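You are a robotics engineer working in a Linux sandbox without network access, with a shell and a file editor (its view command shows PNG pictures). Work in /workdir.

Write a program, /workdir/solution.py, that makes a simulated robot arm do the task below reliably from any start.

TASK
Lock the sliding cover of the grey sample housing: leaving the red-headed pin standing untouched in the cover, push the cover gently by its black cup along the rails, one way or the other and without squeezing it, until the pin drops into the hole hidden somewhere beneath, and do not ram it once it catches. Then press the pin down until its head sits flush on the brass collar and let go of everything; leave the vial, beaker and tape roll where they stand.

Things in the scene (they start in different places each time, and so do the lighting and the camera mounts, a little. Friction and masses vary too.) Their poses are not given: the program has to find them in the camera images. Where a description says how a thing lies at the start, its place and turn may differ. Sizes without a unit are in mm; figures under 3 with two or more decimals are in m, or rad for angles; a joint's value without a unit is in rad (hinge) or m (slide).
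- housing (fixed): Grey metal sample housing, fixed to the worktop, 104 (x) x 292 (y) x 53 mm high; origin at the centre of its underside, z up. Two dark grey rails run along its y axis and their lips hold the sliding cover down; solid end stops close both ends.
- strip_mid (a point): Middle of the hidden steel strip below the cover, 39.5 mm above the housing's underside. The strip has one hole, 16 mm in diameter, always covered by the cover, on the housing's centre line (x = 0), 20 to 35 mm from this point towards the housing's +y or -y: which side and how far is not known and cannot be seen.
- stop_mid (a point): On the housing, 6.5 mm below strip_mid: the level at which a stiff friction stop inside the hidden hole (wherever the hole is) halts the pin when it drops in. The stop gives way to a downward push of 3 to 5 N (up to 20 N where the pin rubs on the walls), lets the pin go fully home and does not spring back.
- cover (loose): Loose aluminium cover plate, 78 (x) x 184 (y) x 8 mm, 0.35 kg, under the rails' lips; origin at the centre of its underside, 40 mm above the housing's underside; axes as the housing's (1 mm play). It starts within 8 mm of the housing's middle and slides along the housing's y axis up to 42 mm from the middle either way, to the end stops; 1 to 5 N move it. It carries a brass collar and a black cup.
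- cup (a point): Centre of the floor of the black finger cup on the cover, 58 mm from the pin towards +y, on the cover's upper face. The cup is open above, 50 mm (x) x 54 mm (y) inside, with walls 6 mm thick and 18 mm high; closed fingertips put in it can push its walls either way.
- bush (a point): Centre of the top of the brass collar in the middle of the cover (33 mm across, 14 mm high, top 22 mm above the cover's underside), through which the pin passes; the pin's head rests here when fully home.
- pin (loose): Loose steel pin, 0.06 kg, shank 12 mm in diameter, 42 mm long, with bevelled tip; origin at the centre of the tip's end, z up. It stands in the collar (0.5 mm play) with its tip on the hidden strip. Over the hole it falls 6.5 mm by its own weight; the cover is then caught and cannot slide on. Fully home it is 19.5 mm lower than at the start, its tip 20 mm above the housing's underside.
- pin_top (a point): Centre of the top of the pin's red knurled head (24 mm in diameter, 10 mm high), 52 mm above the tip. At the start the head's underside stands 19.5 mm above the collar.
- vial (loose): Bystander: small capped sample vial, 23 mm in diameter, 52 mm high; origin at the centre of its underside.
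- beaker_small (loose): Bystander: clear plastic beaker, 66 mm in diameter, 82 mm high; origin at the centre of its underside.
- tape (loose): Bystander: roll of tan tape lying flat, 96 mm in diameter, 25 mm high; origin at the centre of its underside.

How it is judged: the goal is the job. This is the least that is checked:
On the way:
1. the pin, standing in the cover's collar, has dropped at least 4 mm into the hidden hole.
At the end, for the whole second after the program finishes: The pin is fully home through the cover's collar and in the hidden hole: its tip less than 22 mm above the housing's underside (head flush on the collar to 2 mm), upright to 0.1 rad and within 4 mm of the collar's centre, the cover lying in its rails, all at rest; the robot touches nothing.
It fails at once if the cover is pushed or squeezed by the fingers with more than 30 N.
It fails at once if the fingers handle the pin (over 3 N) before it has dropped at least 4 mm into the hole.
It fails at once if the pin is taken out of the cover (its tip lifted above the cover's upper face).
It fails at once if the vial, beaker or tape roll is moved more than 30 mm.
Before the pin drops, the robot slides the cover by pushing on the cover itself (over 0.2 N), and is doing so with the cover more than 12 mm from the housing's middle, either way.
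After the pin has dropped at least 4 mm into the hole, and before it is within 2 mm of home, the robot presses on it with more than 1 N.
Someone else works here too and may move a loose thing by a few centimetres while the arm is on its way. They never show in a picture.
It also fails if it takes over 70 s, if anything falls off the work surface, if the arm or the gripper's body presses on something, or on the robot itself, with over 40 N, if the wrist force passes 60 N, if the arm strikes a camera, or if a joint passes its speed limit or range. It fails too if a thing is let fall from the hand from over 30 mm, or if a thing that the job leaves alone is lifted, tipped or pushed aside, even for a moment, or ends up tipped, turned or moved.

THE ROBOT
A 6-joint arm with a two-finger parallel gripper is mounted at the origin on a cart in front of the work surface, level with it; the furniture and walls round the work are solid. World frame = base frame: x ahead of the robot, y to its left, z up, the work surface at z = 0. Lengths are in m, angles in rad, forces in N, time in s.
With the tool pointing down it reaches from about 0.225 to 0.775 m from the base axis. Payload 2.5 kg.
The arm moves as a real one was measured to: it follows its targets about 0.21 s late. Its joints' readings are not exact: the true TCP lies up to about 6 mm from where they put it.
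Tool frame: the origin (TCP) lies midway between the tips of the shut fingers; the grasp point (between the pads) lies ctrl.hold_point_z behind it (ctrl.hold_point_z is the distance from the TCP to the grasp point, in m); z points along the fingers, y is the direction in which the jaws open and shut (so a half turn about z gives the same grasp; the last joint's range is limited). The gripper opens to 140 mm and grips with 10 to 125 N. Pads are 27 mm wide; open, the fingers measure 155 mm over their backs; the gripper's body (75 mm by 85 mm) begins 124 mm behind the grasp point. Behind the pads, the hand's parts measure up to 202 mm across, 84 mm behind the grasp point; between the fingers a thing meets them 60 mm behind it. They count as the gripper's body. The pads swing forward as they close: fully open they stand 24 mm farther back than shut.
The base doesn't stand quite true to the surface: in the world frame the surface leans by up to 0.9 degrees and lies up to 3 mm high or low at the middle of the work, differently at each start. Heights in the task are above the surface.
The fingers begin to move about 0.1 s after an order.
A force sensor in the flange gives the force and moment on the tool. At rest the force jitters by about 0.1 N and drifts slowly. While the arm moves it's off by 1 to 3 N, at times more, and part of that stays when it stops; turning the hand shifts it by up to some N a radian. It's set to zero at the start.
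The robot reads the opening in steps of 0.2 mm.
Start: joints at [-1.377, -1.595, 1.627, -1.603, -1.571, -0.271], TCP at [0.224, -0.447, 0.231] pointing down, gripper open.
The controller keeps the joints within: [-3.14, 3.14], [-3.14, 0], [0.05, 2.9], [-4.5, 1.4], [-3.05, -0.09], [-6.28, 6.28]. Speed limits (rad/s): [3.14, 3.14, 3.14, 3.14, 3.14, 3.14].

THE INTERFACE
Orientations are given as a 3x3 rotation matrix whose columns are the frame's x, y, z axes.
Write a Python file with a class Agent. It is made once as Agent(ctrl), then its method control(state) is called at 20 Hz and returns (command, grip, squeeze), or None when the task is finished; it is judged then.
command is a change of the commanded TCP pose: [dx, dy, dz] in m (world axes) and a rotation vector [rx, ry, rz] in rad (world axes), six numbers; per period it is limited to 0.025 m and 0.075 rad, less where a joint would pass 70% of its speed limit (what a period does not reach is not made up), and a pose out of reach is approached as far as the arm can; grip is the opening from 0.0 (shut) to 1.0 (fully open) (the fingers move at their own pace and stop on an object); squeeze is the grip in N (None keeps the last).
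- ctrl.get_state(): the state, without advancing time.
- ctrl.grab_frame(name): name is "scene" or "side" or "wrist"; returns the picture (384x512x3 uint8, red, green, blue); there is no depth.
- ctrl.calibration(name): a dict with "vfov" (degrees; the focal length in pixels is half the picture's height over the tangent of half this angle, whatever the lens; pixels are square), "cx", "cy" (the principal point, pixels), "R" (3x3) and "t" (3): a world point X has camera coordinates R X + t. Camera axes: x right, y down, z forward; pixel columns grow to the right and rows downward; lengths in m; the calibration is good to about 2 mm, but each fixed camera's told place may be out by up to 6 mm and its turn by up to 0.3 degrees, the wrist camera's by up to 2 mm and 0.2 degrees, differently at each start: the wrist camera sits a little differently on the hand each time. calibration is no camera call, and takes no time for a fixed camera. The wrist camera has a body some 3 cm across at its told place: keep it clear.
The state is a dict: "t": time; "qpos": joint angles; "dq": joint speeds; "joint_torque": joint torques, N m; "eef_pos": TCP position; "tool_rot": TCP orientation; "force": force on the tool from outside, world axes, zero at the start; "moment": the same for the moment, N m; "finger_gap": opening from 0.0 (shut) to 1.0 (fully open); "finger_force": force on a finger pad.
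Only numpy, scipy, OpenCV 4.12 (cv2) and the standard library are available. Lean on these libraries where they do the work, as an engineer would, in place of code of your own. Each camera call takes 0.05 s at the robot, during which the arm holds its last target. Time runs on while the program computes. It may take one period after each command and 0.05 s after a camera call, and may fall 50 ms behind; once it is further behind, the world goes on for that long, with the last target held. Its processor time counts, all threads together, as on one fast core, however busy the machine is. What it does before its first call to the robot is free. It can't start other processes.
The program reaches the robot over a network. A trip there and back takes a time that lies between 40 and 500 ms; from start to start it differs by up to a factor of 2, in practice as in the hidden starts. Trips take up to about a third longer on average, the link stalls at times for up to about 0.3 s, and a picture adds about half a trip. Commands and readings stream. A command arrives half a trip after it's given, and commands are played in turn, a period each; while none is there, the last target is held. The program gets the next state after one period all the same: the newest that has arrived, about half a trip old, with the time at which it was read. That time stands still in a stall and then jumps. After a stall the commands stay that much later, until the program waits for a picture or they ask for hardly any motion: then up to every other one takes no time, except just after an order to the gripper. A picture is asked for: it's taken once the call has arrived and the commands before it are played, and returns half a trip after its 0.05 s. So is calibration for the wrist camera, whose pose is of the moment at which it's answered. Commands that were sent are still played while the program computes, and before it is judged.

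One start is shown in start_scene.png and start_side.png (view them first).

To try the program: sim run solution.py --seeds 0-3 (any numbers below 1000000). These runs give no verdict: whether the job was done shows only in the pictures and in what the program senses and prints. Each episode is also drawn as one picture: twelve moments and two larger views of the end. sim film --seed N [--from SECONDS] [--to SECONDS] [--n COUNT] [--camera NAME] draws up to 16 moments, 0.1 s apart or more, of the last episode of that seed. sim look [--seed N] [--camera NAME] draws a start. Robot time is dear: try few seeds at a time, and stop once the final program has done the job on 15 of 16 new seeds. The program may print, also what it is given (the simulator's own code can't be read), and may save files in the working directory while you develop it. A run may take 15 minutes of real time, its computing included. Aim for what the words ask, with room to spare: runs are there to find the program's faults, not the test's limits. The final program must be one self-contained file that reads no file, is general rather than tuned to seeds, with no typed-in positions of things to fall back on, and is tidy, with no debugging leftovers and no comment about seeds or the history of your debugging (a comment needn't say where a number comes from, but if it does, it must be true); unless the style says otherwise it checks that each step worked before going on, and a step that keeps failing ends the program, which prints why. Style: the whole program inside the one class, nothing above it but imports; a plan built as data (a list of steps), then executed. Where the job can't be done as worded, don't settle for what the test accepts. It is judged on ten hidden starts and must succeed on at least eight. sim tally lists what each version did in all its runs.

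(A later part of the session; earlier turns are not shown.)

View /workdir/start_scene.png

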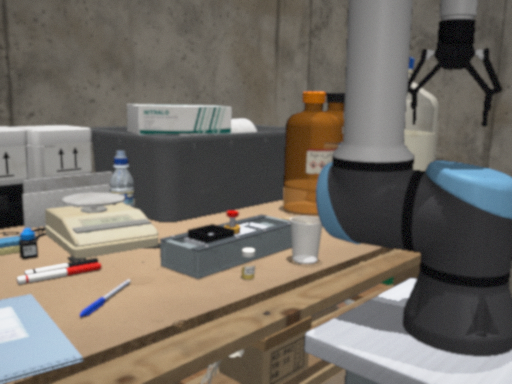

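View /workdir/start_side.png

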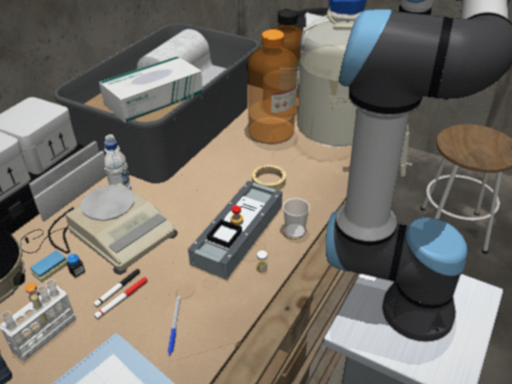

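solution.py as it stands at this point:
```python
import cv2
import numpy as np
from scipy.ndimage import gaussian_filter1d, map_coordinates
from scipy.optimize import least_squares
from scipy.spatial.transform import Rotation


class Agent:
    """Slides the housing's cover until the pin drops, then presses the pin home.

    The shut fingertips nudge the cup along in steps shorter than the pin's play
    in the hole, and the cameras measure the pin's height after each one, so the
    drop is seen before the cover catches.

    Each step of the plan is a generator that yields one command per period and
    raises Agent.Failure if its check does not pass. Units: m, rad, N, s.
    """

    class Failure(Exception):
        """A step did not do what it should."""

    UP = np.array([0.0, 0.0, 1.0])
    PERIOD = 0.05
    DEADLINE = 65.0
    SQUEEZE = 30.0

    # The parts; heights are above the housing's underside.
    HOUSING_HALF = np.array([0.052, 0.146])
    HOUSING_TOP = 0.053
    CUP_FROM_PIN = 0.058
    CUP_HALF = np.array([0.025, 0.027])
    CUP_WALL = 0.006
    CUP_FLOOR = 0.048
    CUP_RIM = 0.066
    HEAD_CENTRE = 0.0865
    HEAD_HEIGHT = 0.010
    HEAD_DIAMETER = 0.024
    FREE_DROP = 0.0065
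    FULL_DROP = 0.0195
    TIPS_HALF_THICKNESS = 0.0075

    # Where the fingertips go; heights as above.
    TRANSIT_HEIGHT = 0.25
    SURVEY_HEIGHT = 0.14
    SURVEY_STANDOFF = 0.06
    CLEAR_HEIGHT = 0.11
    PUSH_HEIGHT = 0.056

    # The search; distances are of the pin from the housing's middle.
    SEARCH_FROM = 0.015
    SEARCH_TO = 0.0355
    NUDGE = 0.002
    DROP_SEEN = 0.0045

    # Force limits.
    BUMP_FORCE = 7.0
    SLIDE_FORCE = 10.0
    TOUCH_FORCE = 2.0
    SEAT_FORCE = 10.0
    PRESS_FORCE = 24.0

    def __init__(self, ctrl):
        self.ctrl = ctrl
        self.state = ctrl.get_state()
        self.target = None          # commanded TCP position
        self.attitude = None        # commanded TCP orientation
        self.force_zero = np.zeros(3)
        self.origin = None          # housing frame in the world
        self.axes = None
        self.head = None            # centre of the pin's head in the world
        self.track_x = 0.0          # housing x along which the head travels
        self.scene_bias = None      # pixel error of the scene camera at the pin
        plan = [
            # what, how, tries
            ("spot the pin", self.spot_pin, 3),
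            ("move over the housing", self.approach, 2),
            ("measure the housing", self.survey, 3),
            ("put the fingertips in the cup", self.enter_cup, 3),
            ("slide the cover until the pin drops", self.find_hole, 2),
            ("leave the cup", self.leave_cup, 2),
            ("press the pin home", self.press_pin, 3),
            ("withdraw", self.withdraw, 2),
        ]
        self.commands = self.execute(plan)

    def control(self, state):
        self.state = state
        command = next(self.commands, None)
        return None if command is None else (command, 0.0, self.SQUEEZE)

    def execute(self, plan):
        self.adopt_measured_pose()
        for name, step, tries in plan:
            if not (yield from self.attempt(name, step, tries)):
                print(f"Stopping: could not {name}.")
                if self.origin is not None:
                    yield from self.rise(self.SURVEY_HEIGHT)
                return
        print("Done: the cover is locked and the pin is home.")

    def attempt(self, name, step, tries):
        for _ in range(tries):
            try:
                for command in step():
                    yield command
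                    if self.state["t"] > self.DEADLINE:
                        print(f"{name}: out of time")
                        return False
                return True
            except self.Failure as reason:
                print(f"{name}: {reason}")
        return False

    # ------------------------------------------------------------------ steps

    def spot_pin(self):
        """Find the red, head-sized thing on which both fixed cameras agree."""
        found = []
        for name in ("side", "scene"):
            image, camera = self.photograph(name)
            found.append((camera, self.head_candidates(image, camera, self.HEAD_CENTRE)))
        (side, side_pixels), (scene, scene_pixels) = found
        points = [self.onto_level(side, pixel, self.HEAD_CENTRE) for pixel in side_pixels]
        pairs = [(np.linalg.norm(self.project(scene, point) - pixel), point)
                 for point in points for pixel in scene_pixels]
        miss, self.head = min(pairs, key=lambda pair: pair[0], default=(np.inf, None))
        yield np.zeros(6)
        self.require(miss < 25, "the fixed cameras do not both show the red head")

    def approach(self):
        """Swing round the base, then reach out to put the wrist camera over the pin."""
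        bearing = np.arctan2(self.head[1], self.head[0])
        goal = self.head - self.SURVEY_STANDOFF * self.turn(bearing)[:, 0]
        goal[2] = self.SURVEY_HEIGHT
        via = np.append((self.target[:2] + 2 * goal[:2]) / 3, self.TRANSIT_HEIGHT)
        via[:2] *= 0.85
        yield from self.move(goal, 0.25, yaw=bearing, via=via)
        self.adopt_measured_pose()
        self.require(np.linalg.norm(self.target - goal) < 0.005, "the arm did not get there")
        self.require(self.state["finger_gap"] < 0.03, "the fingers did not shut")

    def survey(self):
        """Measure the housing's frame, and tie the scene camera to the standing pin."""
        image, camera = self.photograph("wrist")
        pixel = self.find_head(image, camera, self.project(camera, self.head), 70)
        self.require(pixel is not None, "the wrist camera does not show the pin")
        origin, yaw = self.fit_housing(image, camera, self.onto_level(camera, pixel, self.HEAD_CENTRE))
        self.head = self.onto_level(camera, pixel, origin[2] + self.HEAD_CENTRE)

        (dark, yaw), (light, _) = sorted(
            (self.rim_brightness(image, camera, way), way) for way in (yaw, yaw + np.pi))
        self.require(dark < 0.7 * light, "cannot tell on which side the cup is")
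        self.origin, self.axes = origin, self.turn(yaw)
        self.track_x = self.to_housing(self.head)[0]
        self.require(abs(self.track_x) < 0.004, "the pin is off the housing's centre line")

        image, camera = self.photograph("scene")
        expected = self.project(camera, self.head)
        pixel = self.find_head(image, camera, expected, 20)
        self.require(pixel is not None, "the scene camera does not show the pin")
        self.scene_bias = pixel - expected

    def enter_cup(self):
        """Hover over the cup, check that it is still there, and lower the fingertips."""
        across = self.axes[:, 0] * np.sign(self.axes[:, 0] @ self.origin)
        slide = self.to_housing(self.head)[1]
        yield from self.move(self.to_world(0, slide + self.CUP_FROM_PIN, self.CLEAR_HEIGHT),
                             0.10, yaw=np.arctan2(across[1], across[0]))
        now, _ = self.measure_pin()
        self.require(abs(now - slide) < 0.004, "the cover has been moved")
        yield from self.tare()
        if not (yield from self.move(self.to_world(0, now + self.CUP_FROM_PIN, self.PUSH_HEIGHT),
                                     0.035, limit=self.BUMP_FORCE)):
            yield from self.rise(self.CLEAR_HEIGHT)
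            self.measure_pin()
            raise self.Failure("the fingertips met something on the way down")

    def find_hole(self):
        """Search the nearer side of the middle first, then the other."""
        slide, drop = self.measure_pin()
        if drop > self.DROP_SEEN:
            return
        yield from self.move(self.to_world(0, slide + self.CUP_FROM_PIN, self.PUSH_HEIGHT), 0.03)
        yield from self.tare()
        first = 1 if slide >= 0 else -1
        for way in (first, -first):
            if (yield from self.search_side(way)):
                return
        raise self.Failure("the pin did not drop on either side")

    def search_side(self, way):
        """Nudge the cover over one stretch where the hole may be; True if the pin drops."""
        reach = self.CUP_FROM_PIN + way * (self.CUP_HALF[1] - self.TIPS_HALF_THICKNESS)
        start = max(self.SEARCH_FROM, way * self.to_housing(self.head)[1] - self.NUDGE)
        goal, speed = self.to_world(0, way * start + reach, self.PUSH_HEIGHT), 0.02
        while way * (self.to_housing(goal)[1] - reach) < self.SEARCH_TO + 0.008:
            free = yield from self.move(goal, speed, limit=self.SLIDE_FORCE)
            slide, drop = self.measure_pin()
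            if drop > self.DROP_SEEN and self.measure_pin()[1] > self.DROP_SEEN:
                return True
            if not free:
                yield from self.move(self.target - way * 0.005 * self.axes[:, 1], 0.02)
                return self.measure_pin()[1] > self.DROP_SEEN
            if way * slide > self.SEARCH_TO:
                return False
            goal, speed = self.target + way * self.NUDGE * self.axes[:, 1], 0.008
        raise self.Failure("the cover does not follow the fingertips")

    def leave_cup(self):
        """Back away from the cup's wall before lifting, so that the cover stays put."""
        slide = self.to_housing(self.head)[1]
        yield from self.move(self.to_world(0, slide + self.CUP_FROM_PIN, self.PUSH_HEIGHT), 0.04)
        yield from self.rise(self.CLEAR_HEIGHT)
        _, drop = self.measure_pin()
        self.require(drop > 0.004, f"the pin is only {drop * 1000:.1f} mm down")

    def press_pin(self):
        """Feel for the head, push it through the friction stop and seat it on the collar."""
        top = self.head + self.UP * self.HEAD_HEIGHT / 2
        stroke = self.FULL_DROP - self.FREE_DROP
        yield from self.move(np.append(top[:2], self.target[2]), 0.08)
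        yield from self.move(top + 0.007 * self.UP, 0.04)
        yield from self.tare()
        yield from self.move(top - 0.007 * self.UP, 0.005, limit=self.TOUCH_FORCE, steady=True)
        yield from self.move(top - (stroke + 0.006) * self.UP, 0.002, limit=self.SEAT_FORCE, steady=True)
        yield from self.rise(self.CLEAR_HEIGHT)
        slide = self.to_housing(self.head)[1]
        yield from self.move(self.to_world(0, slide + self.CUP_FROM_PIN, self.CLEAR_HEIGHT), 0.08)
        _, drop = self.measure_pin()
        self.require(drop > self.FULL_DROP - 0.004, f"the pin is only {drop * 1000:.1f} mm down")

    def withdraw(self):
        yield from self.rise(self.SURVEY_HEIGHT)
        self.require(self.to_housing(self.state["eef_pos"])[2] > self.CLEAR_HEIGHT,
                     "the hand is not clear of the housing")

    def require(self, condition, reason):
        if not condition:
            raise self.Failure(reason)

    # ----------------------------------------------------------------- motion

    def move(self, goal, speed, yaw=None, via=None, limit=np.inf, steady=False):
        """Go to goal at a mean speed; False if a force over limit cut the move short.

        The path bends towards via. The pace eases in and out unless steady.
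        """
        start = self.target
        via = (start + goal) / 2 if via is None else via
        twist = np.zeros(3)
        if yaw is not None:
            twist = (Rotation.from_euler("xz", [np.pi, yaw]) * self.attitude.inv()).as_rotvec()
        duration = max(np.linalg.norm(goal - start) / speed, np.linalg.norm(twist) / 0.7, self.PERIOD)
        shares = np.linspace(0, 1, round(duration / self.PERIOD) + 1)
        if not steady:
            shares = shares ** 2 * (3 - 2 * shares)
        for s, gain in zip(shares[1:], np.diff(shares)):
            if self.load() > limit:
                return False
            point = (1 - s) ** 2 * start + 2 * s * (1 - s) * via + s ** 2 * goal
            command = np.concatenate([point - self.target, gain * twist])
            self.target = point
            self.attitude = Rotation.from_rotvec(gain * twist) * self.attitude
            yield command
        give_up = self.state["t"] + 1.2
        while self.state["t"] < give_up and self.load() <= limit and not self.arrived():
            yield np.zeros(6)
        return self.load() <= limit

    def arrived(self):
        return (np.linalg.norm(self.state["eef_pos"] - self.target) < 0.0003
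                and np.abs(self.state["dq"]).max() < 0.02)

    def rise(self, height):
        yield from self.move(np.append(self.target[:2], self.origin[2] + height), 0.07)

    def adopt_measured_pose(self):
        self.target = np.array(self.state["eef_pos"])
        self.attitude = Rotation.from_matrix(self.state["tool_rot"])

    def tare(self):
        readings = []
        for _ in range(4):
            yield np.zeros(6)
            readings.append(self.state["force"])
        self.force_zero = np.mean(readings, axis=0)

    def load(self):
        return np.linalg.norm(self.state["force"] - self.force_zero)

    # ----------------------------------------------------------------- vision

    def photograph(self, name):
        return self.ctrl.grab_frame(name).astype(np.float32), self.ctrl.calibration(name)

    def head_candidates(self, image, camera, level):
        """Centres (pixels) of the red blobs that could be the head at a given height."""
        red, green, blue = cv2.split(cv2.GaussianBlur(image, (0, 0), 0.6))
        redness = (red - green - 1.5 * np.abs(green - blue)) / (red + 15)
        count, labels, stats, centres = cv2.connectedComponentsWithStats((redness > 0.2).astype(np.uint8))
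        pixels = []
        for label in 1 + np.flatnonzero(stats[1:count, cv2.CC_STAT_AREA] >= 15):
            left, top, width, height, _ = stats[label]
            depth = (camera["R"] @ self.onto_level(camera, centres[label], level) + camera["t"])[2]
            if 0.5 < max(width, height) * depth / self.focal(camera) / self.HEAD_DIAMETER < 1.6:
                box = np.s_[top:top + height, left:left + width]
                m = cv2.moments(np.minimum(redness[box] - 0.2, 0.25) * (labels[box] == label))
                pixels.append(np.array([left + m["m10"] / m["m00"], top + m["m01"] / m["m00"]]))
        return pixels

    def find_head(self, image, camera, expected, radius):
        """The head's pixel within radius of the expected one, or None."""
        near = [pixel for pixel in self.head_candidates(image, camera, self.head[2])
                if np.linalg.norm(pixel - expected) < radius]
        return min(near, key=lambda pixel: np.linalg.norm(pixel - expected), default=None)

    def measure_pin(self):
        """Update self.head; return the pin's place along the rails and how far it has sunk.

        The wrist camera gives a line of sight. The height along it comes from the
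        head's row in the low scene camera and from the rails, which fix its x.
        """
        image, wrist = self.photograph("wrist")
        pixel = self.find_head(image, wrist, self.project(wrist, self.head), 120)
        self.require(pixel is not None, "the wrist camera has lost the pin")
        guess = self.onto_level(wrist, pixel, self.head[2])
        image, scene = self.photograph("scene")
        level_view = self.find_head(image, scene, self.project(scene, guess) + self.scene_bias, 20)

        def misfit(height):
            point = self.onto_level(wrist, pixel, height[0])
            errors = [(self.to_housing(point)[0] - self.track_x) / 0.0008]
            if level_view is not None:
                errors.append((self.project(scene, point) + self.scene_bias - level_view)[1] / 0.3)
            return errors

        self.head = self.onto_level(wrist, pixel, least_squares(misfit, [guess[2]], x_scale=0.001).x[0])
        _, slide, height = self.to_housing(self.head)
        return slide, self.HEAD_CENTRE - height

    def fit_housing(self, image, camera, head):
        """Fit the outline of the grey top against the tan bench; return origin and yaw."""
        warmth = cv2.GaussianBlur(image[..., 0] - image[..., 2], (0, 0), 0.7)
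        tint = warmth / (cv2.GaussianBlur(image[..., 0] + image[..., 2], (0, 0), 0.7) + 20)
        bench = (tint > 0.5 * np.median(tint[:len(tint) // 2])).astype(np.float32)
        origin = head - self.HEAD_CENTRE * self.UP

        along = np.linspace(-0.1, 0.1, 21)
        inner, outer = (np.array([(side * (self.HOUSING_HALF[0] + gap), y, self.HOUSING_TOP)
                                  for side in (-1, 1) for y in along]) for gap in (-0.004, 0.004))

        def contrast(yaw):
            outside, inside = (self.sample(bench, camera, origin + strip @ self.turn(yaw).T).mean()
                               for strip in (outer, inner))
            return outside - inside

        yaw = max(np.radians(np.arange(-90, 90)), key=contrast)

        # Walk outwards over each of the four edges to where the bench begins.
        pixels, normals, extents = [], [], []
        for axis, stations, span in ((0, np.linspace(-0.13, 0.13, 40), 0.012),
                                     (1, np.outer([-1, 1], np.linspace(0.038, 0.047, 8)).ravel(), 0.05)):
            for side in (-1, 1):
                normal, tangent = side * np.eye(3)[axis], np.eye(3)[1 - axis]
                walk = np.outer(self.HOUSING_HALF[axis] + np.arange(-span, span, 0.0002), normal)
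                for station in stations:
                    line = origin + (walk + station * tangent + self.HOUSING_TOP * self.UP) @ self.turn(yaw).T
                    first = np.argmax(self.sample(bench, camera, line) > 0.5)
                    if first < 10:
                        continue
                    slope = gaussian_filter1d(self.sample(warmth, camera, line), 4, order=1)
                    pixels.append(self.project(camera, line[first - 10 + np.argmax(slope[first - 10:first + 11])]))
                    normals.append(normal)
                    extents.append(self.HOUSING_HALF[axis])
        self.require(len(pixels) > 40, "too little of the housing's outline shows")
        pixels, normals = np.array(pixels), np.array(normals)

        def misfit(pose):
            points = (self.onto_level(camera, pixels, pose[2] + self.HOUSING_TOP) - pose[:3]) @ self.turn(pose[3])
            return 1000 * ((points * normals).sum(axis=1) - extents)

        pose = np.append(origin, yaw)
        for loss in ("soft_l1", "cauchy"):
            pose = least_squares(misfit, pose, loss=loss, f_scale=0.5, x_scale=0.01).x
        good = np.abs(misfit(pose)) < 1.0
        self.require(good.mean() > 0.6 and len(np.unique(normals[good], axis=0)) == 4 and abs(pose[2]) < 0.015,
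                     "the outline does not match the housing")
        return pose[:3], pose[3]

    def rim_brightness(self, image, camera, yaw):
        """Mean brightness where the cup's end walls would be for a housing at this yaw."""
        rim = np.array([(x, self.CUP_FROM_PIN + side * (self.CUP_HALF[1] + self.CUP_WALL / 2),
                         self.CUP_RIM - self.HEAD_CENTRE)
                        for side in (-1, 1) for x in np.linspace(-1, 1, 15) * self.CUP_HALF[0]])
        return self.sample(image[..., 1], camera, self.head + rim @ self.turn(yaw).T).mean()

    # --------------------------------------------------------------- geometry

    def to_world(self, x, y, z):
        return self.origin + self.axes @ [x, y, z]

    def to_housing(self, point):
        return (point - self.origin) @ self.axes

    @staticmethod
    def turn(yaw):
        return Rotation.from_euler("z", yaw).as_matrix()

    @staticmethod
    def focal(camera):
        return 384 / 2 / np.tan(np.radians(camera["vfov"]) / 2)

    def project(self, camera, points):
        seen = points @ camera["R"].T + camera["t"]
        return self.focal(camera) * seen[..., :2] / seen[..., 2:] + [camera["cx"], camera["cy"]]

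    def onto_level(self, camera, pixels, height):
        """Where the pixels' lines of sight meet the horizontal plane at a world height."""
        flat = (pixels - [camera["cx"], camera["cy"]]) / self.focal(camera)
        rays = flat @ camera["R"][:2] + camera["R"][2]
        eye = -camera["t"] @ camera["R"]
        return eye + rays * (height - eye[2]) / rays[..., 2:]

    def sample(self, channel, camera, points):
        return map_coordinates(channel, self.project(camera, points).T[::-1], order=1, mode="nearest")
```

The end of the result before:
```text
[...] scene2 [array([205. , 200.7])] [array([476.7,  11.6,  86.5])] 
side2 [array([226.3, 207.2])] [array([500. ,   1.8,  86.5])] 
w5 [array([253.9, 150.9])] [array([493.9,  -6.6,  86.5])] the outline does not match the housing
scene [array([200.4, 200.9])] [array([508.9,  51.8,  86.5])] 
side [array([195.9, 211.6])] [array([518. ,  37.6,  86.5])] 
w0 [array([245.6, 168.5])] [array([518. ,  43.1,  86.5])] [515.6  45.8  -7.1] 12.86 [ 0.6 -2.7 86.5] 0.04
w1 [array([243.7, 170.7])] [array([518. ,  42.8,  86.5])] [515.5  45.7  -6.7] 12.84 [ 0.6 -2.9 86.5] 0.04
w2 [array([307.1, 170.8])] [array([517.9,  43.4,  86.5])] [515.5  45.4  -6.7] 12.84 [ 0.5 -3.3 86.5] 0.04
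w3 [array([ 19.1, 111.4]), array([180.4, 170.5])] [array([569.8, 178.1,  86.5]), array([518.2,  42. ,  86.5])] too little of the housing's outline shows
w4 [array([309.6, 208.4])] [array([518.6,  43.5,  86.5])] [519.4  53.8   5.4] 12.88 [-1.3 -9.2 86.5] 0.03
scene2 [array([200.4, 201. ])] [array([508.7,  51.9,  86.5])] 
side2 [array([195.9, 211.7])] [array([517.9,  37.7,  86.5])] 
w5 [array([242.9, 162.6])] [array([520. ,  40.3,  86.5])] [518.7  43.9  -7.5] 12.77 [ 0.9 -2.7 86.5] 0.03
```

```bash
cd /workdir; cat > wrap.txt <<'E'


import pickle as _pk
_Base = Agent
class Agent(_Base):
    def __init__(s, c):
        np.set_printoptions(precision=1, suppress=True)
        s.L = []; s.P = []; s.M=[]; s.phase = ''
        super().__init__(c)
    def attempt(s, name, step, tries):
        s.phase = name; print(f"[{s.state['t']:.1f}] {name}")
        r = yield from super().attempt(name, step, tries)
        if name.startswith('measure') and r: print('  origin', s.origin*1e3, round(np.degrees(np.arctan2(s.axes[1,0], s.axes[0,0])),1), s.to_housing(s.head)*1e3, s.scene_bias)
        return r
    def photograph(s, n):
        im, k = super().photograph(n); s.P.append((n, s.phase, im.astype(np.uint8), k, s.state['t'])); return im, k
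    def measure_pin(s):
        r = super().measure_pin()
        s.M.append((s.state['t'], s.phase, s.to_housing(s.head)*1e3, r[1]*1e3, s.to_housing(s.target)*1e3, (s.state['force']-s.force_zero)@s.axes))
        return r
    def control(s, st):
        r = super().control(st)
        s.L.append((s.phase, st, s.target.copy(), s.force_zero.copy()))
        if r is None:
            print('  slide/drop', ' '.join(f"{m[2][1]:.1f}/{m[3]:.1f}" for m in s.M))
            fn = f"d/r_{int(s.P[0][3]['cx']*1e4)%100000}.pkl"; print(fn)
            _pk.dump(dict(L=s.L, P=s.P, M=s.M, o=s.origin, A=s.axes), open(fn, 'wb'))
        return r
E
cat solution.py wrap.txt > dev.py; sim run dev.py --seeds 1-2
```

```text
seed 1: stopped at 3.42 s: the program stopped with an error, or used up its computing time (3.42 s)
  peaks (forces smoothed over 0.04 s; joint_speed as a share of its limit): {'wrist_N': 0.96, 'joint_speed': 0.31}
  printed:
    Traceback (most recent call last):
      File "/workdir/dev.py", line 447, in control
        r = super().control(st)
      File "/workdir/dev.py", line 88, in control
        command = next(self.commands, None)
      File "/workdir/dev.py", line 94, in execute
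        if not (yield from self.attempt(name, step, tries)):
                ^^^^^^^^^^^^^^^^^^^^^^^^^^^^^^^^^^^^^^^^^^
      File "/workdir/dev.py", line 437, in attempt
        r = yield from super().attempt(name, step, tries)
            ^^^^^^^^^^^^^^^^^^^^^^^^^^^^^^^^^^^^^^^^^^^^^
      File "/workdir/dev.py", line 104, in attempt
        for command in step():
                       ~~~~^^
    TypeError: 'NoneType' object is not iterable
    [0.0] spot the pin
    [0.3] move over the housing
    [3.0] measure the housing
seed 2: stopped at 3.32 s: the program stopped with an error, or used up its computing time (3.32 s)
  peaks (forces smoothed over 0.04 s; joint_speed as a share of its limit): {'wrist_N': 0.97, 'joint_speed': 0.3}
  printed:
    Traceback (most recent call last):
      File "/workdir/dev.py", line 447, in control
        r = super().control(st)
      File "/workdir/dev.py", line 88, in control
        command = next(self.commands, None)
      File "/workdir/dev.py", line 94, in execute
        if not (yield from self.attempt(name, step, tries)):
                ^^^^^^^^^^^^^^^^^^^^^^^^^^^^^^^^^^^^^^^^^^
      File "/workdir/dev.py", line 437, in attempt
        r = yield from super().attempt(name, step, tries)
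            ^^^^^^^^^^^^^^^^^^^^^^^^^^^^^^^^^^^^^^^^^^^^^
      File "/workdir/dev.py", line 104, in attempt
        for command in step():
                       ~~~~^^
    TypeError: 'NoneType' object is not iterable
    [0.0] spot the pin
    [0.4] move over the housing
    [3.0] measure the housing
seed 1 drawn, picture: /workdir/pics/film_5_1.png
seed 2 drawn, picture: /workdir/pics/film_5_2.png
2 run
```

```bash
cd /workdir; python3 - <<'E'
s=open('solution.py').read()
s=s.replace('''        bearing = np.arctan2(self.head[1], self.head[0])
        goal = self.head - self.SURVEY_STANDOFF * self.turn(bearing)[:, 0]
        goal[2] = self.SURVEY_HEIGHT
''','''        goal, bearing = self.viewpoint()
''')
s=s.replace('''pin."""
        image, camera = self.photograph("wrist")
''','''pin."""
        goal, bearing = self.viewpoint()
        yield from self.move(goal, 0.05, yaw=bearing)
        image, camera = self.photograph("wrist")
''')
s=s.replace('''        origin, yaw = self.fit_housing(image, camera, self.onto_level(camera, pixel, self.HEAD_CENTRE))
''','''        self.head = self.onto_level(camera, pixel, self.HEAD_CENTRE)
        origin, yaw = self.fit_housing(image, camera, self.head)
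''')
s=s.replace('''    def arrived(self):''','''    def viewpoint(self):
        """TCP position and yaw that put the wrist camera nearly over the pin."""
        bearing = np.arctan2(self.head[1], self.head[0])
        goal = self.head - self.SURVEY_STANDOFF * self.turn(bearing)[:, 0]
        return np.append(goal[:2], self.SURVEY_HEIGHT), bearing

    def arrived(self):''')
open('solution.py','w').write(s)
E
cat solution.py wrap.txt > dev.py; sim run dev.py --seeds 1; python3 -c "import matplotlib"
```

```text
seed 1: ran (59.98 s)
  peaks (forces smoothed over 0.04 s; joint_speed as a share of its limit): {'wrist_N': 14.15, 'joint_speed': 0.31}
  printed:
    [0.0] spot the pin
    [0.3] move over the housing
    [3.0] measure the housing
      origin [515.5  45.9  -7.1] 12.8 [ 0.7 -2.9 86.5] [-0.6 -2.1]
    [3.1] put the fingertips in the cup
    [7.2] slide the cover until the pin drops
    [41.3] leave the cup
    [44.4] press the pin home
    [57.2] withdraw
    Done: the cover is locked and the pin is home.
      slide/drop -4.2/-0.0 -4.5/-0.1 -12.7/0.1 -14.7/0.4 -16.7/0.5 -18.7/0.4 -20.7/0.1 -22.7/0.2 -24.7/0.5 -26.7/0.5 -28.7/0.4 -30.7/0.2 -32.7/0.3 -34.8/0.7 -36.8/0.6 18.0/-0.4 20.4/-0.5 22.3/-0.2 22.3/6.5 22.3/6.5 22.8/6.6 23.0/19.3
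    d/r_60737.pkl
seed 1 drawn, picture: /workdir/pics/film_6_1.png
1 run
Traceback (most recent call last):
  File "<string>", line 1, in <module>
    import matplotlib
ModuleNotFoundError: No module named 'matplotlib'
```

```bash
cd /workdir; cat > an.py <<'E'
import pickle,sys,numpy as np
np.set_printoptions(precision=1,suppress=True,linewidth=200)
D=pickle.load(open(sys.argv[1],'rb')); o,A=D['o'],D['A']
a,b,n=float(sys.argv[2]),float(sys.argv[3]),int(sys.argv[4])
for ph,st,tg,fz in [l for l in D['L'] if a<=l[1]['t']<=b][::n]:
    print(f"{st['t']:.2f}",ph[:5],(tg-o)@A*1e3,(st['eef_pos']-o)@A*1e3,(st['force']-fz)@A,f"{np.abs(st['dq']).max():.3f} {st['finger_force']:.1f} {st['finger_gap']:.3f}")
E
python3 an.py d/r_60737.pkl 7 14 2; echo; python3 an.py d/r_60737.pkl 27 42 5; echo; python3 an.py d/r_60737.pkl 46 56 3
```

View /workdir/pics/film_6_1.png

```text
7.00 put t [ 0.  53.8 56. ] [ 0.1 54.  58.5] [0.4 0.2 0. ] 0.056 0.0 0.000
7.09 put t [ 0.  53.8 56. ] [ 0.1 54.  57.1] [ 0.3  0.1 -0. ] 0.030 0.0 0.000
7.18 put t [ 0.  53.8 56. ] [ 0.1 54.  56.4] [-0.2  0.1 -0.2] 0.014 0.0 0.000
7.65 slide [-0.  53.5 56. ] [ 0.2 54.  55.9] [0.1 0.1 0.1] 0.003 0.0 0.000
7.76 slide [-0.  53.5 56. ] [ 0.2 53.9 55.9] [ 0.  -0.1  0. ] 0.004 0.0 0.000
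7.86 slide [-0.  53.5 56. ] [ 0.2 53.8 55.9] [ 0.2 -0.1  0.1] 0.004 0.0 0.000
7.96 slide [-0.  53.5 56. ] [ 0.2 53.7 55.9] [ 0.  -0.1 -0.1] 0.006 0.0 0.000
8.06 slide [-0.  53.5 56. ] [ 0.2 53.7 55.9] [-0.1  0.3  0.5] 0.002 0.0 0.000
8.14 slide [ 0.  53.4 56. ] [ 0.2 53.7 55.9] [ 0.1 -0.1 -0. ] 0.005 0.0 0.000
8.25 slide [-0.  52.7 56. ] [ 0.2 53.7 55.9] [ 0.  -0.3 -0.2] 0.003 0.0 0.000
8.36 slide [ 0.  51.3 56. ] [ 0.2 53.6 55.9] [ 0.2 -0.3 -0.2] 0.003 0.0 0.000
8.44 slide [-0.  49.4 56. ] [ 0.2 53.5 55.9] [-0.1  0.3 -0.2] 0.009 0.0 0.000
8.55 slide [ 0. 47. 56.] [ 0.2 52.8 55.9] [ 0.1  0.5 -0. ] 0.019 0.0 0.000
8.65 slide [-0.  44.4 56. ] [ 0.2 51.6 55.9] [-0.1  0.5 -0.5] 0.028 0.0 0.000
8.75 slide [ 0.  41.5 56. ] [ 0.2 49.9 55.9] [ 0.4  0.4 -0.4] 0.039 0.0 0.000
8.86 slide [-0.  38.5 56. ] [ 0.2 47.5 55.9] [-0.2  0.1 -0.3] 0.047 0.0 0.000
8.95 slide [-0.  35.5 56. ] [ 0.2 45.2 55.9] [ 0.   0.5 -0.9] 0.054 0.0 0.000
9.06 slide [ 0.  32.7 56. ] [ 0.2 42.2 55.9] [ 0.4  0.2 -0.8] 0.055 0.0 0.000
9.15 slide [ 0. 30. 56.] [ 0.2 39.6 55.9] [ 0.4  0.3 -0.1] 0.056 0.0 0.000
9.26 slide [-0.  27.6 56. ] [ 0.2 36.4 55.9] [ 0.3  0.7 -0.3] 0.057 0.0 0.000
9.35 slide [-0.  25.7 56. ] [ 0.2 33.8 55.9] [-0.1  0.2 -0.5] 0.054 0.0 0.000
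9.45 slide [-0.  24.3 56. ] [ 0.2 31.3 55.9] [-0.1  1.9 -0. ] 0.050 0.6 -0.000
9.55 slide [-0.  23.6 56. ] [ 0.2 28.9 55.9] [ 0.5  2.  -0.2] 0.041 0.6 -0.000
9.65 slide [-0.  23.5 56. ] [ 0.2 26.9 55.9] [ 0.3  1.3 -0.3] 0.034 0.6 -0.000
9.76 slide [-0.  23.5 56. ] [ 0.2 25.3 55.9] [ 0.   1.6 -0.1] 0.022 0.6 -0.000
9.86 slide [-0.  23.5 56. ] [ 0.2 24.5 55.9] [-0.   1.7 -0.3] 0.013 0.6 -0.000
9.95 slide [-0.  23.5 56. ] [ 0.2 24.1 55.9] [-0.3  1.7 -0.5] 0.007 0.6 -0.000
10.06 slide [-0.  23.5 56. ] [ 0.2 23.9 55.9] [-0.1  1.7 -0.5] 0.003 0.6 -0.000
10.16 slide [-0.  23.5 56. ] [ 0.2 23.8 55.9] [-0.   1.4 -0.5] 0.002 0.6 -0.000
10.25 slide [-0.  23.5 56. ] [ 0.2 23.8 55.9] [-0.   1.5 -0.5] 0.002 0.6 -0.000
10.36 slide [-0.  23.5 56. ] [ 0.2 23.8 55.9] [-0.1  1.8 -0.5] 0.003 0.6 -0.000
10.45 slide [-0.  23.5 56. ] [ 0.2 23.8 55.9] [ 0.2  1.9 -0.4] 0.002 0.6 -0.000
10.55 slide [-0.  23.5 56. ] [ 0.1 23.8 55.9] [ 0.3  1.6 -0.4] 0.002 0.6 -0.000
10.66 slide [-0.  23.5 56. ] [ 0.2 23.8 55.9] [ 0.   1.9 -0.2] 0.003 0.6 -0.000
10.75 slide [-0.  23.5 56. ] [ 0.2 23.8 55.9] [ 0.2  1.8 -0.3] 0.001 0.6 -0.000
10.86 slide [ 0.  23.3 56. ] [ 0.2 23.8 55.9] [ 0.2  1.6 -0.5] 0.004 0.6 -0.000
11.30 slide [-0.  22.2 56. ] [ 0.2 23.8 55.9] [-0.   1.7 -0.7] 0.003 0.6 -0.000
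11.39 slide [-0.  21.5 56. ] [ 0.1 23.7 55.9] [ 0.4  1.6 -0.6] 0.005 0.6 -0.000
11.50 slide [-0.  21.5 56. ] [ 0.2 23.3 55.9] [ 0.1  1.6 -0.6] 0.012 0.6 -0.000
11.60 slide [-0.  21.5 56. ] [ 0.2 22.6 55.9] [ 0.1  1.8 -0.4] 0.013 0.6 -0.000
11.70 slide [-0.  21.5 56. ] [ 0.2 22.1 55.9] [-0.1  1.3 -0.6] 0.008 0.6 -0.000
11.80 slide [-0.  21.5 56. ] [ 0.2 21.9 55.9] [ 0.   1.4 -0.7] 0.004 0.6 -0.000
11.90 slide [-0.  21.5 56. ] [ 0.1 21.9 55.9] [ 0.1  1.7 -0.5] 0.004 0.6 -0.000
11.98 slide [-0.  21.5 56. ] [ 0.1 21.8 55.9] [ 0.3  1.4 -0.8] 0.003 0.6 -0.000
12.09 slide [-0.  21.5 56. ] [ 0.1 21.8 55.9] [ 0.3  1.3 -0.6] 0.002 0.6 -0.000
12.20 slide [-0.  21.5 56. ] [ 0.2 21.8 55.9] [ 0.2  1.6 -1. ] 0.004 0.6 -0.000
12.29 slide [-0.  21.5 56. ] [ 0.1 21.8 55.9] [ 0.3  1.5 -0.4] 0.003 0.6 -0.000
12.39 slide [-0.  21.5 56. ] [ 0.2 21.8 55.9] [ 0.4  1.3 -0.8] 0.004 0.6 -0.000
12.50 slide [-0.  21.5 56. ] [ 0.1 21.8 55.9] [ 0.3  1.6 -0.8] 0.002 0.6 -0.000
12.60 slide [-0.  21.5 56. ] [ 0.2 21.8 55.9] [ 0.1  1.3 -0.5] 0.004 0.6 -0.000
13.07 slide [ 0.  20.8 56. ] [ 0.1 21.8 55.9] [ 0.2  1.3 -0.5] 0.003 0.6 -0.000
13.17 slide [-0.  19.7 56. ] [ 0.2 21.8 55.9] [ 0.1  2.  -0.4] 0.003 0.7 -0.000
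13.26 slide [-0.  19.5 56. ] [ 0.2 21.6 55.9] [ 0.2  1.8 -0.6] 0.010 0.6 -0.000
13.37 slide [-0.  19.5 56. ] [ 0.1 21.  55.9] [ 0.6  1.6 -0.2] 0.013 0.6 -0.000
13.47 slide [-0.  19.5 56. ] [ 0.2 20.4 55.9] [ 0.4  1.4 -0.2] 0.010 0.6 -0.000
13.57 slide [-0.  19.5 56. ] [ 0.2 20.  55.9] [ 0.3  1.5 -0.3] 0.006 0.6 -0.000
13.67 slide [-0.  19.5 56. ] [ 0.1 19.9 55.9] [ 0.5  1.6 -0.3] 0.005 0.6 -0.000
13.76 slide [-0.  19.5 56. ] [ 0.2 19.9 55.9] [ 0.1  1.7 -0.3] 0.001 0.6 -0.000
13.86 slide [-0.  19.5 56. ] [ 0.1 19.8 55.9] [ 0.4  1.9 -0.7] 0.003 0.6 -0.000
13.97 slide [-0.  19.5 56. ] [ 0.2 19.8 55.9] [ 0.   1.6 -0.8] 0.005 0.6 -0.000

27.04 slide [-0.   5.5 56. ] [ 0.1  5.8 55.8] [ 0.3  1.5 -0.9] 0.004 0.6 -0.000
27.29 slide [ 0.   5.3 56. ] [ 0.1  5.8 55.8] [ 0.5  1.6 -1.1] 0.002 0.6 -0.000
27.91 slide [-0.   3.5 56. ] [ 0.1  5.6 55.8] [ 0.2  1.7 -1.1] 0.012 0.6 -0.000
28.16 slide [-0.   3.5 56. ] [ 0.1  4.2 55.8] [ 0.5  1.4 -0.9] 0.008 0.6 -0.000
28.41 slide [-0.   3.5 56. ] [ 0.1  3.8 55.8] [ 0.7  1.4 -1.1] 0.004 0.6 -0.000
28.66 slide [-0.   3.5 56. ] [ 0.1  3.8 55.8] [ 0.5  1.4 -1.3] 0.002 0.6 -0.000
28.91 slide [-0.   3.5 56. ] [ 0.1  3.8 55.8] [ 0.3  1.2 -0.9] 0.003 0.6 -0.000
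29.52 slide [ 0.   2.8 56. ] [ 0.1  3.8 55.9] [ 0.5  1.3 -0.9] 0.003 0.6 -0.000
29.77 slide [ 0.   1.5 56. ] [ 0.1  3.2 55.9] [ 0.1  1.6 -1.2] 0.013 0.6 -0.000
30.00 slide [ 0.   1.5 56. ] [ 0.1  2.  55.8] [ 0.4  1.5 -1.3] 0.004 0.6 -0.000
30.27 slide [ 0.   1.5 56. ] [ 0.1  1.8 55.8] [ 0.2  1.5 -0.9] 0.004 0.6 -0.000
30.51 slide [ 0.   1.5 56. ] [ 0.1  1.8 55.8] [ 0.3  1.3 -1.1] 0.004 0.6 -0.000
30.76 slide [ 0.   1.5 56. ] [ 0.1  1.8 55.8] [ 0.4  1.3 -1.1] 0.004 0.6 -0.000
31.38 slide [-0.   0.2 56. ] [ 0.1  1.8 55.8] [ 0.1  1.5 -1.2] 0.004 0.6 -0.000
31.63 slide [ 0.  -0.5 56. ] [ 0.1  0.9 55.8] [ 0.2  1.8 -0.8] 0.013 0.6 -0.000
31.88 slide [ 0.  -0.5 56. ] [ 0.1 -0.1 55.8] [-0.3  1.6 -1.1] 0.005 0.6 -0.000
32.13 slide [ 0.  -0.5 56. ] [ 0.1 -0.2 55.8] [ 0.1  1.6 -0.9] 0.002 0.6 -0.000
32.38 slide [ 0.  -0.5 56. ] [ 0.1 -0.2 55.8] [ 0.2  1.9 -1.1] 0.002 0.6 -0.000
32.62 slide [ 0.  -0.5 56. ] [ 0.1 -0.2 55.8] [-0.1  1.8 -1.1] 0.003 0.6 -0.000
33.24 slide [ 0.  0. 56.] [ 0.1 -0.2 55.8] [-0.3  1.6 -1. ] 0.004 0.6 -0.000
33.49 slide [ 0.   1.9 56. ] [ 0.2  0.  55.9] [-0.2  0.6 -0.6] 0.009 0.0 -0.000
33.74 slide [ 0.   5.2 56. ] [ 0.2  1.5 55.9] [-0.   0.3 -0.6] 0.020 0.0 -0.000
33.99 slide [-0.   9.6 56. ] [ 0.2  4.5 55.9] [ 0.4 -0.9 -0.3] 0.025 0.0 -0.000
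34.24 slide [-0.  14.9 56. ] [ 0.2  8.5 55.9] [-0.2 -0.4 -0. ] 0.036 0.0 -0.000
34.49 slide [-0. 21. 56.] [ 0.2 13.6 55.9] [-0.1 -0.3 -0.5] 0.043 0.0 -0.000
34.73 slide [ 0.  27.7 56. ] [ 0.2 19.3 55.9] [ 0.1 -0.6 -0.8] 0.047 0.0 -0.000
34.99 slide [-0.  34.8 56. ] [ 0.2 26.  55.9] [-0.  -0.9 -0.1] 0.051 0.0 -0.000
35.23 slide [-0.  42.3 56. ] [ 0.2 32.6 55.9] [-0.5 -0.5 -0.3] 0.055 0.0 -0.000
35.48 slide [-0.  49.7 56. ] [ 0.2 40.1 55.9] [ 0.4 -1.6 -0.2] 0.057 0.5 -0.000
35.74 slide [-0.  57.2 56. ] [ 0.2 47.6 55.9] [ 0.1 -1.6 -0.8] 0.058 0.6 -0.000
35.98 slide [-0.  64.3 56. ] [ 0.2 54.6 55.9] [-0.3 -1.3  0.1] 0.057 0.6 -0.000
36.23 slide [-0. 71. 56.] [ 0.2 61.9 55.9] [ 0.2 -1.7 -0.3] 0.055 0.6 -0.000
36.49 slide [-0.  77.1 56. ] [ 0.2 68.9 56. ] [ 0.3 -1.9 -0.1] 0.052 0.6 -0.000
36.73 slide [-0.  82.4 56. ] [ 0.2 75.  56. ] [ 0.1 -1.6 -0. ] 0.048 0.7 -0.000
36.98 slide [-0.  86.8 56. ] [ 0.2 80.4 56. ] [-0.1 -1.8  0.5] 0.043 0.7 -0.000
37.23 slide [-0.  90.1 56. ] [ 0.2 85.3 56. ] [-0.2 -1.6  0.2] 0.032 0.7 -0.000
37.48 slide [-0. 92. 56.] [ 0.2 88.9 56. ] [ 0.7 -1.8  0. ] 0.023 0.7 -0.000
37.73 slide [-0.  92.5 56. ] [ 0.2 91.3 56. ] [ 0.3 -1.4  0.2] 0.016 0.7 -0.000
37.98 slide [-0.  92.5 56. ] [ 0.2 92.3 56. ] [ 0.2 -1.6  0. ] 0.004 0.7 -0.000
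38.61 slide [-0.  94.5 56. ] [ 0.2 92.5 56. ] [ 0.4 -1.7  0.2] 0.008 0.7 -0.000
38.86 slide [-0.  94.5 56. ] [ 0.2 93.9 56. ] [ 0.1 -1.7  0.2] 0.007 0.7 -0.000
38.92 slide [-0.  94.5 56. ] [ 0.2 94.1 56. ] [ 0.1 -1.6  0.1] 0.010 0.7 -0.000
39.78 slide [-0.  96.3 56. ] [ 0.2 94.4 56. ] [ 0.  -1.8  0.4] 0.005 0.8 -0.000
40.03 slide [-0.  96.5 56. ] [ 0.2 95.6 56. ] [ 0.6 -2.   0.3] 0.013 0.7 -0.000
40.28 slide [-0.  96.5 56. ] [ 0.2 96.3 56. ] [ 0.1 -1.6  0.5] 0.005 0.7 -0.000
40.88 slide [-0.  98.5 56. ] [ 0.2 96.5 56. ] [ 0.1 -1.6  0.4] 0.007 0.7 -0.000
41.14 slide [-0.  98.5 56. ] [ 0.2 97.9 56. ] [ 0.1 -1.7  0.6] 0.010 0.7 -0.000

46.03 press [ -0.8  22.8 110. ] [ -0.6  23.1 109.9] [ 0.1  0.5 -0.4] 0.006 0.0 -0.000
46.18 press [ -0.8  22.8 105.3] [ -0.6  22.9 109.9] [-0.1  0.3 -0.5] 0.003 0.0 -0.000
46.33 press [-0.8 22.8 96.6] [ -0.6  22.9 109.5] [0.1 0.5 0.1] 0.026 0.0 -0.000
46.48 press [-0.8 22.8 91.9] [ -0.5  22.9 106.9] [-0.   0.7  0.8] 0.084 0.0 -0.000
46.63 press [-0.8 22.8 91.9] [ -0.6  22.9 100.6] [-0.1 -0.2 -0.6] 0.124 0.0 -0.000
46.77 press [-0.8 22.8 91.9] [-0.6 22.9 95. ] [ 0.1 -0.4 -0.4] 0.073 0.0 -0.000
46.94 press [-0.8 22.8 91.9] [-0.6 22.9 92.5] [-0.2  0.4  0.1] 0.019 0.0 -0.000
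47.09 press [-0.8 22.8 91.9] [-0.6 22.9 92. ] [ 0.5 -0.2 -0. ] 0.003 0.0 -0.000
47.23 press [-0.8 22.8 91.7] [-0.6 22.9 91.8] [-0.3  0.   0.1] 0.006 0.0 -0.000
47.38 press [-0.8 22.8 90.9] [-0.6 22.9 91.8] [-0.1 -0.1 -0.1] 0.002 0.0 -0.000
47.53 press [-0.8 22.8 90.2] [-0.6 22.9 91.5] [0.1 0.1 0.2] 0.007 0.0 -0.000
47.68 press [-0.8 22.8 89.4] [-0.6 22.9 90.9] [ 0.1 -0.   0.1] 0.013 0.0 -0.000
47.84 press [-0.8 22.8 88.7] [-0.6 22.9 90.2] [ 0.3 -0.1  0.2] 0.012 0.0 -0.000
47.99 press [-0.8 22.8 87.9] [-0.6 22.9 89.4] [ 0.4 -0.1 -0. ] 0.013 0.0 -0.000
48.13 press [-0.8 22.8 87.2] [-0.6 22.9 88.7] [ 0.2 -0.2 -0.1] 0.015 0.0 -0.000
48.28 press [-0.8 22.8 86.4] [-0.6 22.9 88. ] [ 0.4 -0.2 -0.1] 0.010 0.0 -0.000
48.44 press [-0.8 22.8 85.7] [-0.6 22.9 87.2] [-0.  -0.1  0.2] 0.012 0.0 -0.000
48.59 press [-0.8 22.8 84.9] [-0.6 22.9 86.4] [ 0.4 -0.   0.4] 0.015 0.0 -0.000
48.73 press [-0.8 22.8 84.6] [-0.5 22.9 85.9] [-0.6 -0.   2.3] 0.012 1.1 0.000
48.89 press [-0.8 22.8 84.3] [-0.5 22.9 85.2] [-0.5  0.   2.3] 0.007 1.1 0.000
49.04 press [-0.8 22.8 84. ] [-0.5 22.9 84.8] [-0.2 -0.5  2.5] 0.006 1.1 0.000
49.19 press [-0.8 22.8 83.7] [-0.5 22.9 84.4] [-0.2 -0.2  2.4] 0.003 1.1 0.000
49.31 press [-0.8 22.8 83.4] [-0.5 22.9 84.2] [-0.2 -0.1  2.2] 0.008 1.1 0.000
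49.49 press [-0.8 22.8 83.1] [-0.5 22.9 83.8] [-0.1 -0.1  2.1] 0.003 1.1 0.000
49.63 press [-0.8 22.8 82.8] [-0.5 22.9 83.6] [-0.6 -0.1  2.3] 0.008 1.1 0.000
49.78 press [-0.8 22.8 82.5] [-0.5 22.9 83.3] [-0.3 -0.5  2.3] 0.003 1.1 0.000
49.93 press [-0.8 22.8 82.2] [-0.5 22.9 82.9] [-0.2 -0.2  2.3] 0.009 1.1 0.000
50.09 press [-0.8 22.8 81.9] [-0.5 22.9 82.6] [-0.2 -0.2  2.6] 0.006 1.1 0.000
50.24 press [-0.8 22.8 81.6] [-0.5 22.8 82.3] [-0.3 -0.3  2.1] 0.007 1.1 0.000
50.39 press [-0.8 22.8 81.3] [-0.5 22.9 82. ] [-0.1 -0.2  2.8] 0.004 1.1 0.000
50.54 press [-0.8 22.8 81. ] [-0.5 22.9 81.7] [-0.5  0.1  2.5] 0.005 1.1 0.000
50.68 press [-0.8 22.8 80.7] [-0.5 22.8 81.5] [-0.6  0.1  2.6] 0.005 1.1 0.000
50.84 press [-0.8 22.8 80.4] [-0.5 22.9 81.1] [-0.5 -0.3  2.5] 0.006 1.1 0.000
50.99 press [-0.8 22.8 80.1] [-0.5 22.9 80.8] [-0.4 -0.   2.8] 0.004 1.1 0.000
51.14 press [-0.8 22.8 79.8] [-0.5 22.9 80.5] [-0.4 -0.1  2.2] 0.004 1.1 0.000
51.29 press [-0.8 22.8 79.5] [-0.5 22.9 80.2] [-0.1  0.3  2.1] 0.005 1.1 0.000
51.44 press [-0.8 22.8 79.2] [-0.5 22.9 79.9] [-0.6  0.3  2.5] 0.007 1.1 0.000
51.59 press [-0.8 22.8 78.9] [-0.5 22.9 79.6] [-0.5  0.1  2.2] 0.005 1.1 0.000
51.73 press [-0.8 22.8 78.6] [-0.5 22.9 79.3] [-0.5  0.3  2.4] 0.008 1.1 0.000
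51.89 press [-0.8 22.8 78.3] [-0.5 22.9 79. ] [-0.5  0.2  2.3] 0.009 1.1 0.000
52.04 press [-0.8 22.8 78. ] [-0.5 22.9 78.7] [-0.2 -0.   2.1] 0.004 1.1 0.000
52.19 press [-0.8 22.8 77.7] [-0.5 22.9 78.4] [-0.4  0.1  2.4] 0.007 1.1 0.000
52.33 press [-0.8 22.8 77.4] [-0.5 22.8 78.2] [-0.5 -0.   2.2] 0.003 1.1 0.000
52.48 press [-0.8 22.8 77.1] [-0.5 22.9 77.9] [-0.5 -0.1  2.3] 0.002 1.1 0.000
52.62 press [-0.8 22.8 76.8] [-0.5 22.9 77.6] [-0.4  0.   2.3] 0.006 1.1 0.000
52.62 press [-0.8 22.8 76.5] [-0.5 22.9 77.6] [-0.4  0.   2.3] 0.006 1.1 0.000
52.94 press [-0.8 22.8 76.2] [-0.5 22.9 77. ] [-0.6  0.1  2. ] 0.004 1.1 0.000
53.09 press [-0.8 22.8 75.9] [-0.5 22.9 76.7] [-0.5  0.5  2.4] 0.006 1.1 0.000
53.24 press [-0.8 22.8 75.6] [-0.5 22.9 76.3] [-0.6  0.2  2.2] 0.006 1.1 0.000
53.39 press [-0.8 22.8 75.3] [-0.5 22.9 76. ] [-0.5 -0.   2.1] 0.009 1.1 0.000
53.54 press [-0.8 22.8 75. ] [-0.5 22.9 75.7] [-0.5  0.3  2.3] 0.007 1.1 0.000
53.68 press [-0.8 22.8 74.7] [-0.5 22.9 75.4] [-0.6  0.1  2.3] 0.006 1.1 0.000
53.78 press [-0.8 22.8 74.4] [-0.5 22.9 75.2] [-0.6  0.3  2.2] 0.005 1.1 0.000
53.99 press [-0.8 22.8 74.1] [-0.5 22.9 74.8] [-0.5  0.4  2.3] 0.009 1.1 0.000
54.13 press [-0.8 22.8 73.8] [-0.5 22.8 74.5] [-0.6  0.3  2.3] 0.008 1.1 0.000
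54.29 press [-0.8 22.8 73.5] [-0.5 22.9 74.2] [-0.5  0.1  2.3] 0.004 1.1 0.000
54.44 press [-0.8 22.8 73.2] [-0.5 22.9 73.9] [-0.8  0.2  2.2] 0.007 1.2 0.000
54.58 press [-0.8 22.8 72.9] [-0.5 22.9 73.7] [-1.3  0.3  4.5] 0.006 2.4 0.000
54.73 press [-0.8 22.8 72.6] [-0.3 22.8 73.6] [-2.2  0.9  8.6] 0.005 4.3 0.000
54.89 press [-0.8 22.8 79.4] [-0.3 22.8 73.6] [-3.7  1.5 13. ] 0.005 6.6 0.000
55.02 press [-0.8 22.8 93.8] [-0.3 22.9 73.8] [-0.   0.4  1.9] 0.034 0.9 0.000
55.18 press [ -0.8  22.8 106.7] [-0.7 22.9 79.3] [-0.6  0.1 -1.4] 0.172 0.0 0.000
55.34 press [ -0.8  22.8 110. ] [-0.5 22.9 92. ] [ 0.4 -0.3 -0.4] 0.228 0.0 0.000
55.48 press [ -0.8  22.8 110. ] [ -0.4  22.8 102.7] [ 0.2 -0.1 -0.5] 0.151 0.0 0.000
55.64 press [ -0.8  22.8 110. ] [ -0.5  22.9 108.1] [-0.3  0.3 -0.4] 0.043 0.0 0.000
55.77 press [ -0.8  22.8 110. ] [ -0.6  22.9 109.4] [ 0.4  0.2 -0.4] 0.013 0.0 0.000
55.94 press [ -0.8  23.5 110. ] [ -0.6  22.9 109.8] [-0.1  0.2 -0.8] 0.004 0.0 0.000
```

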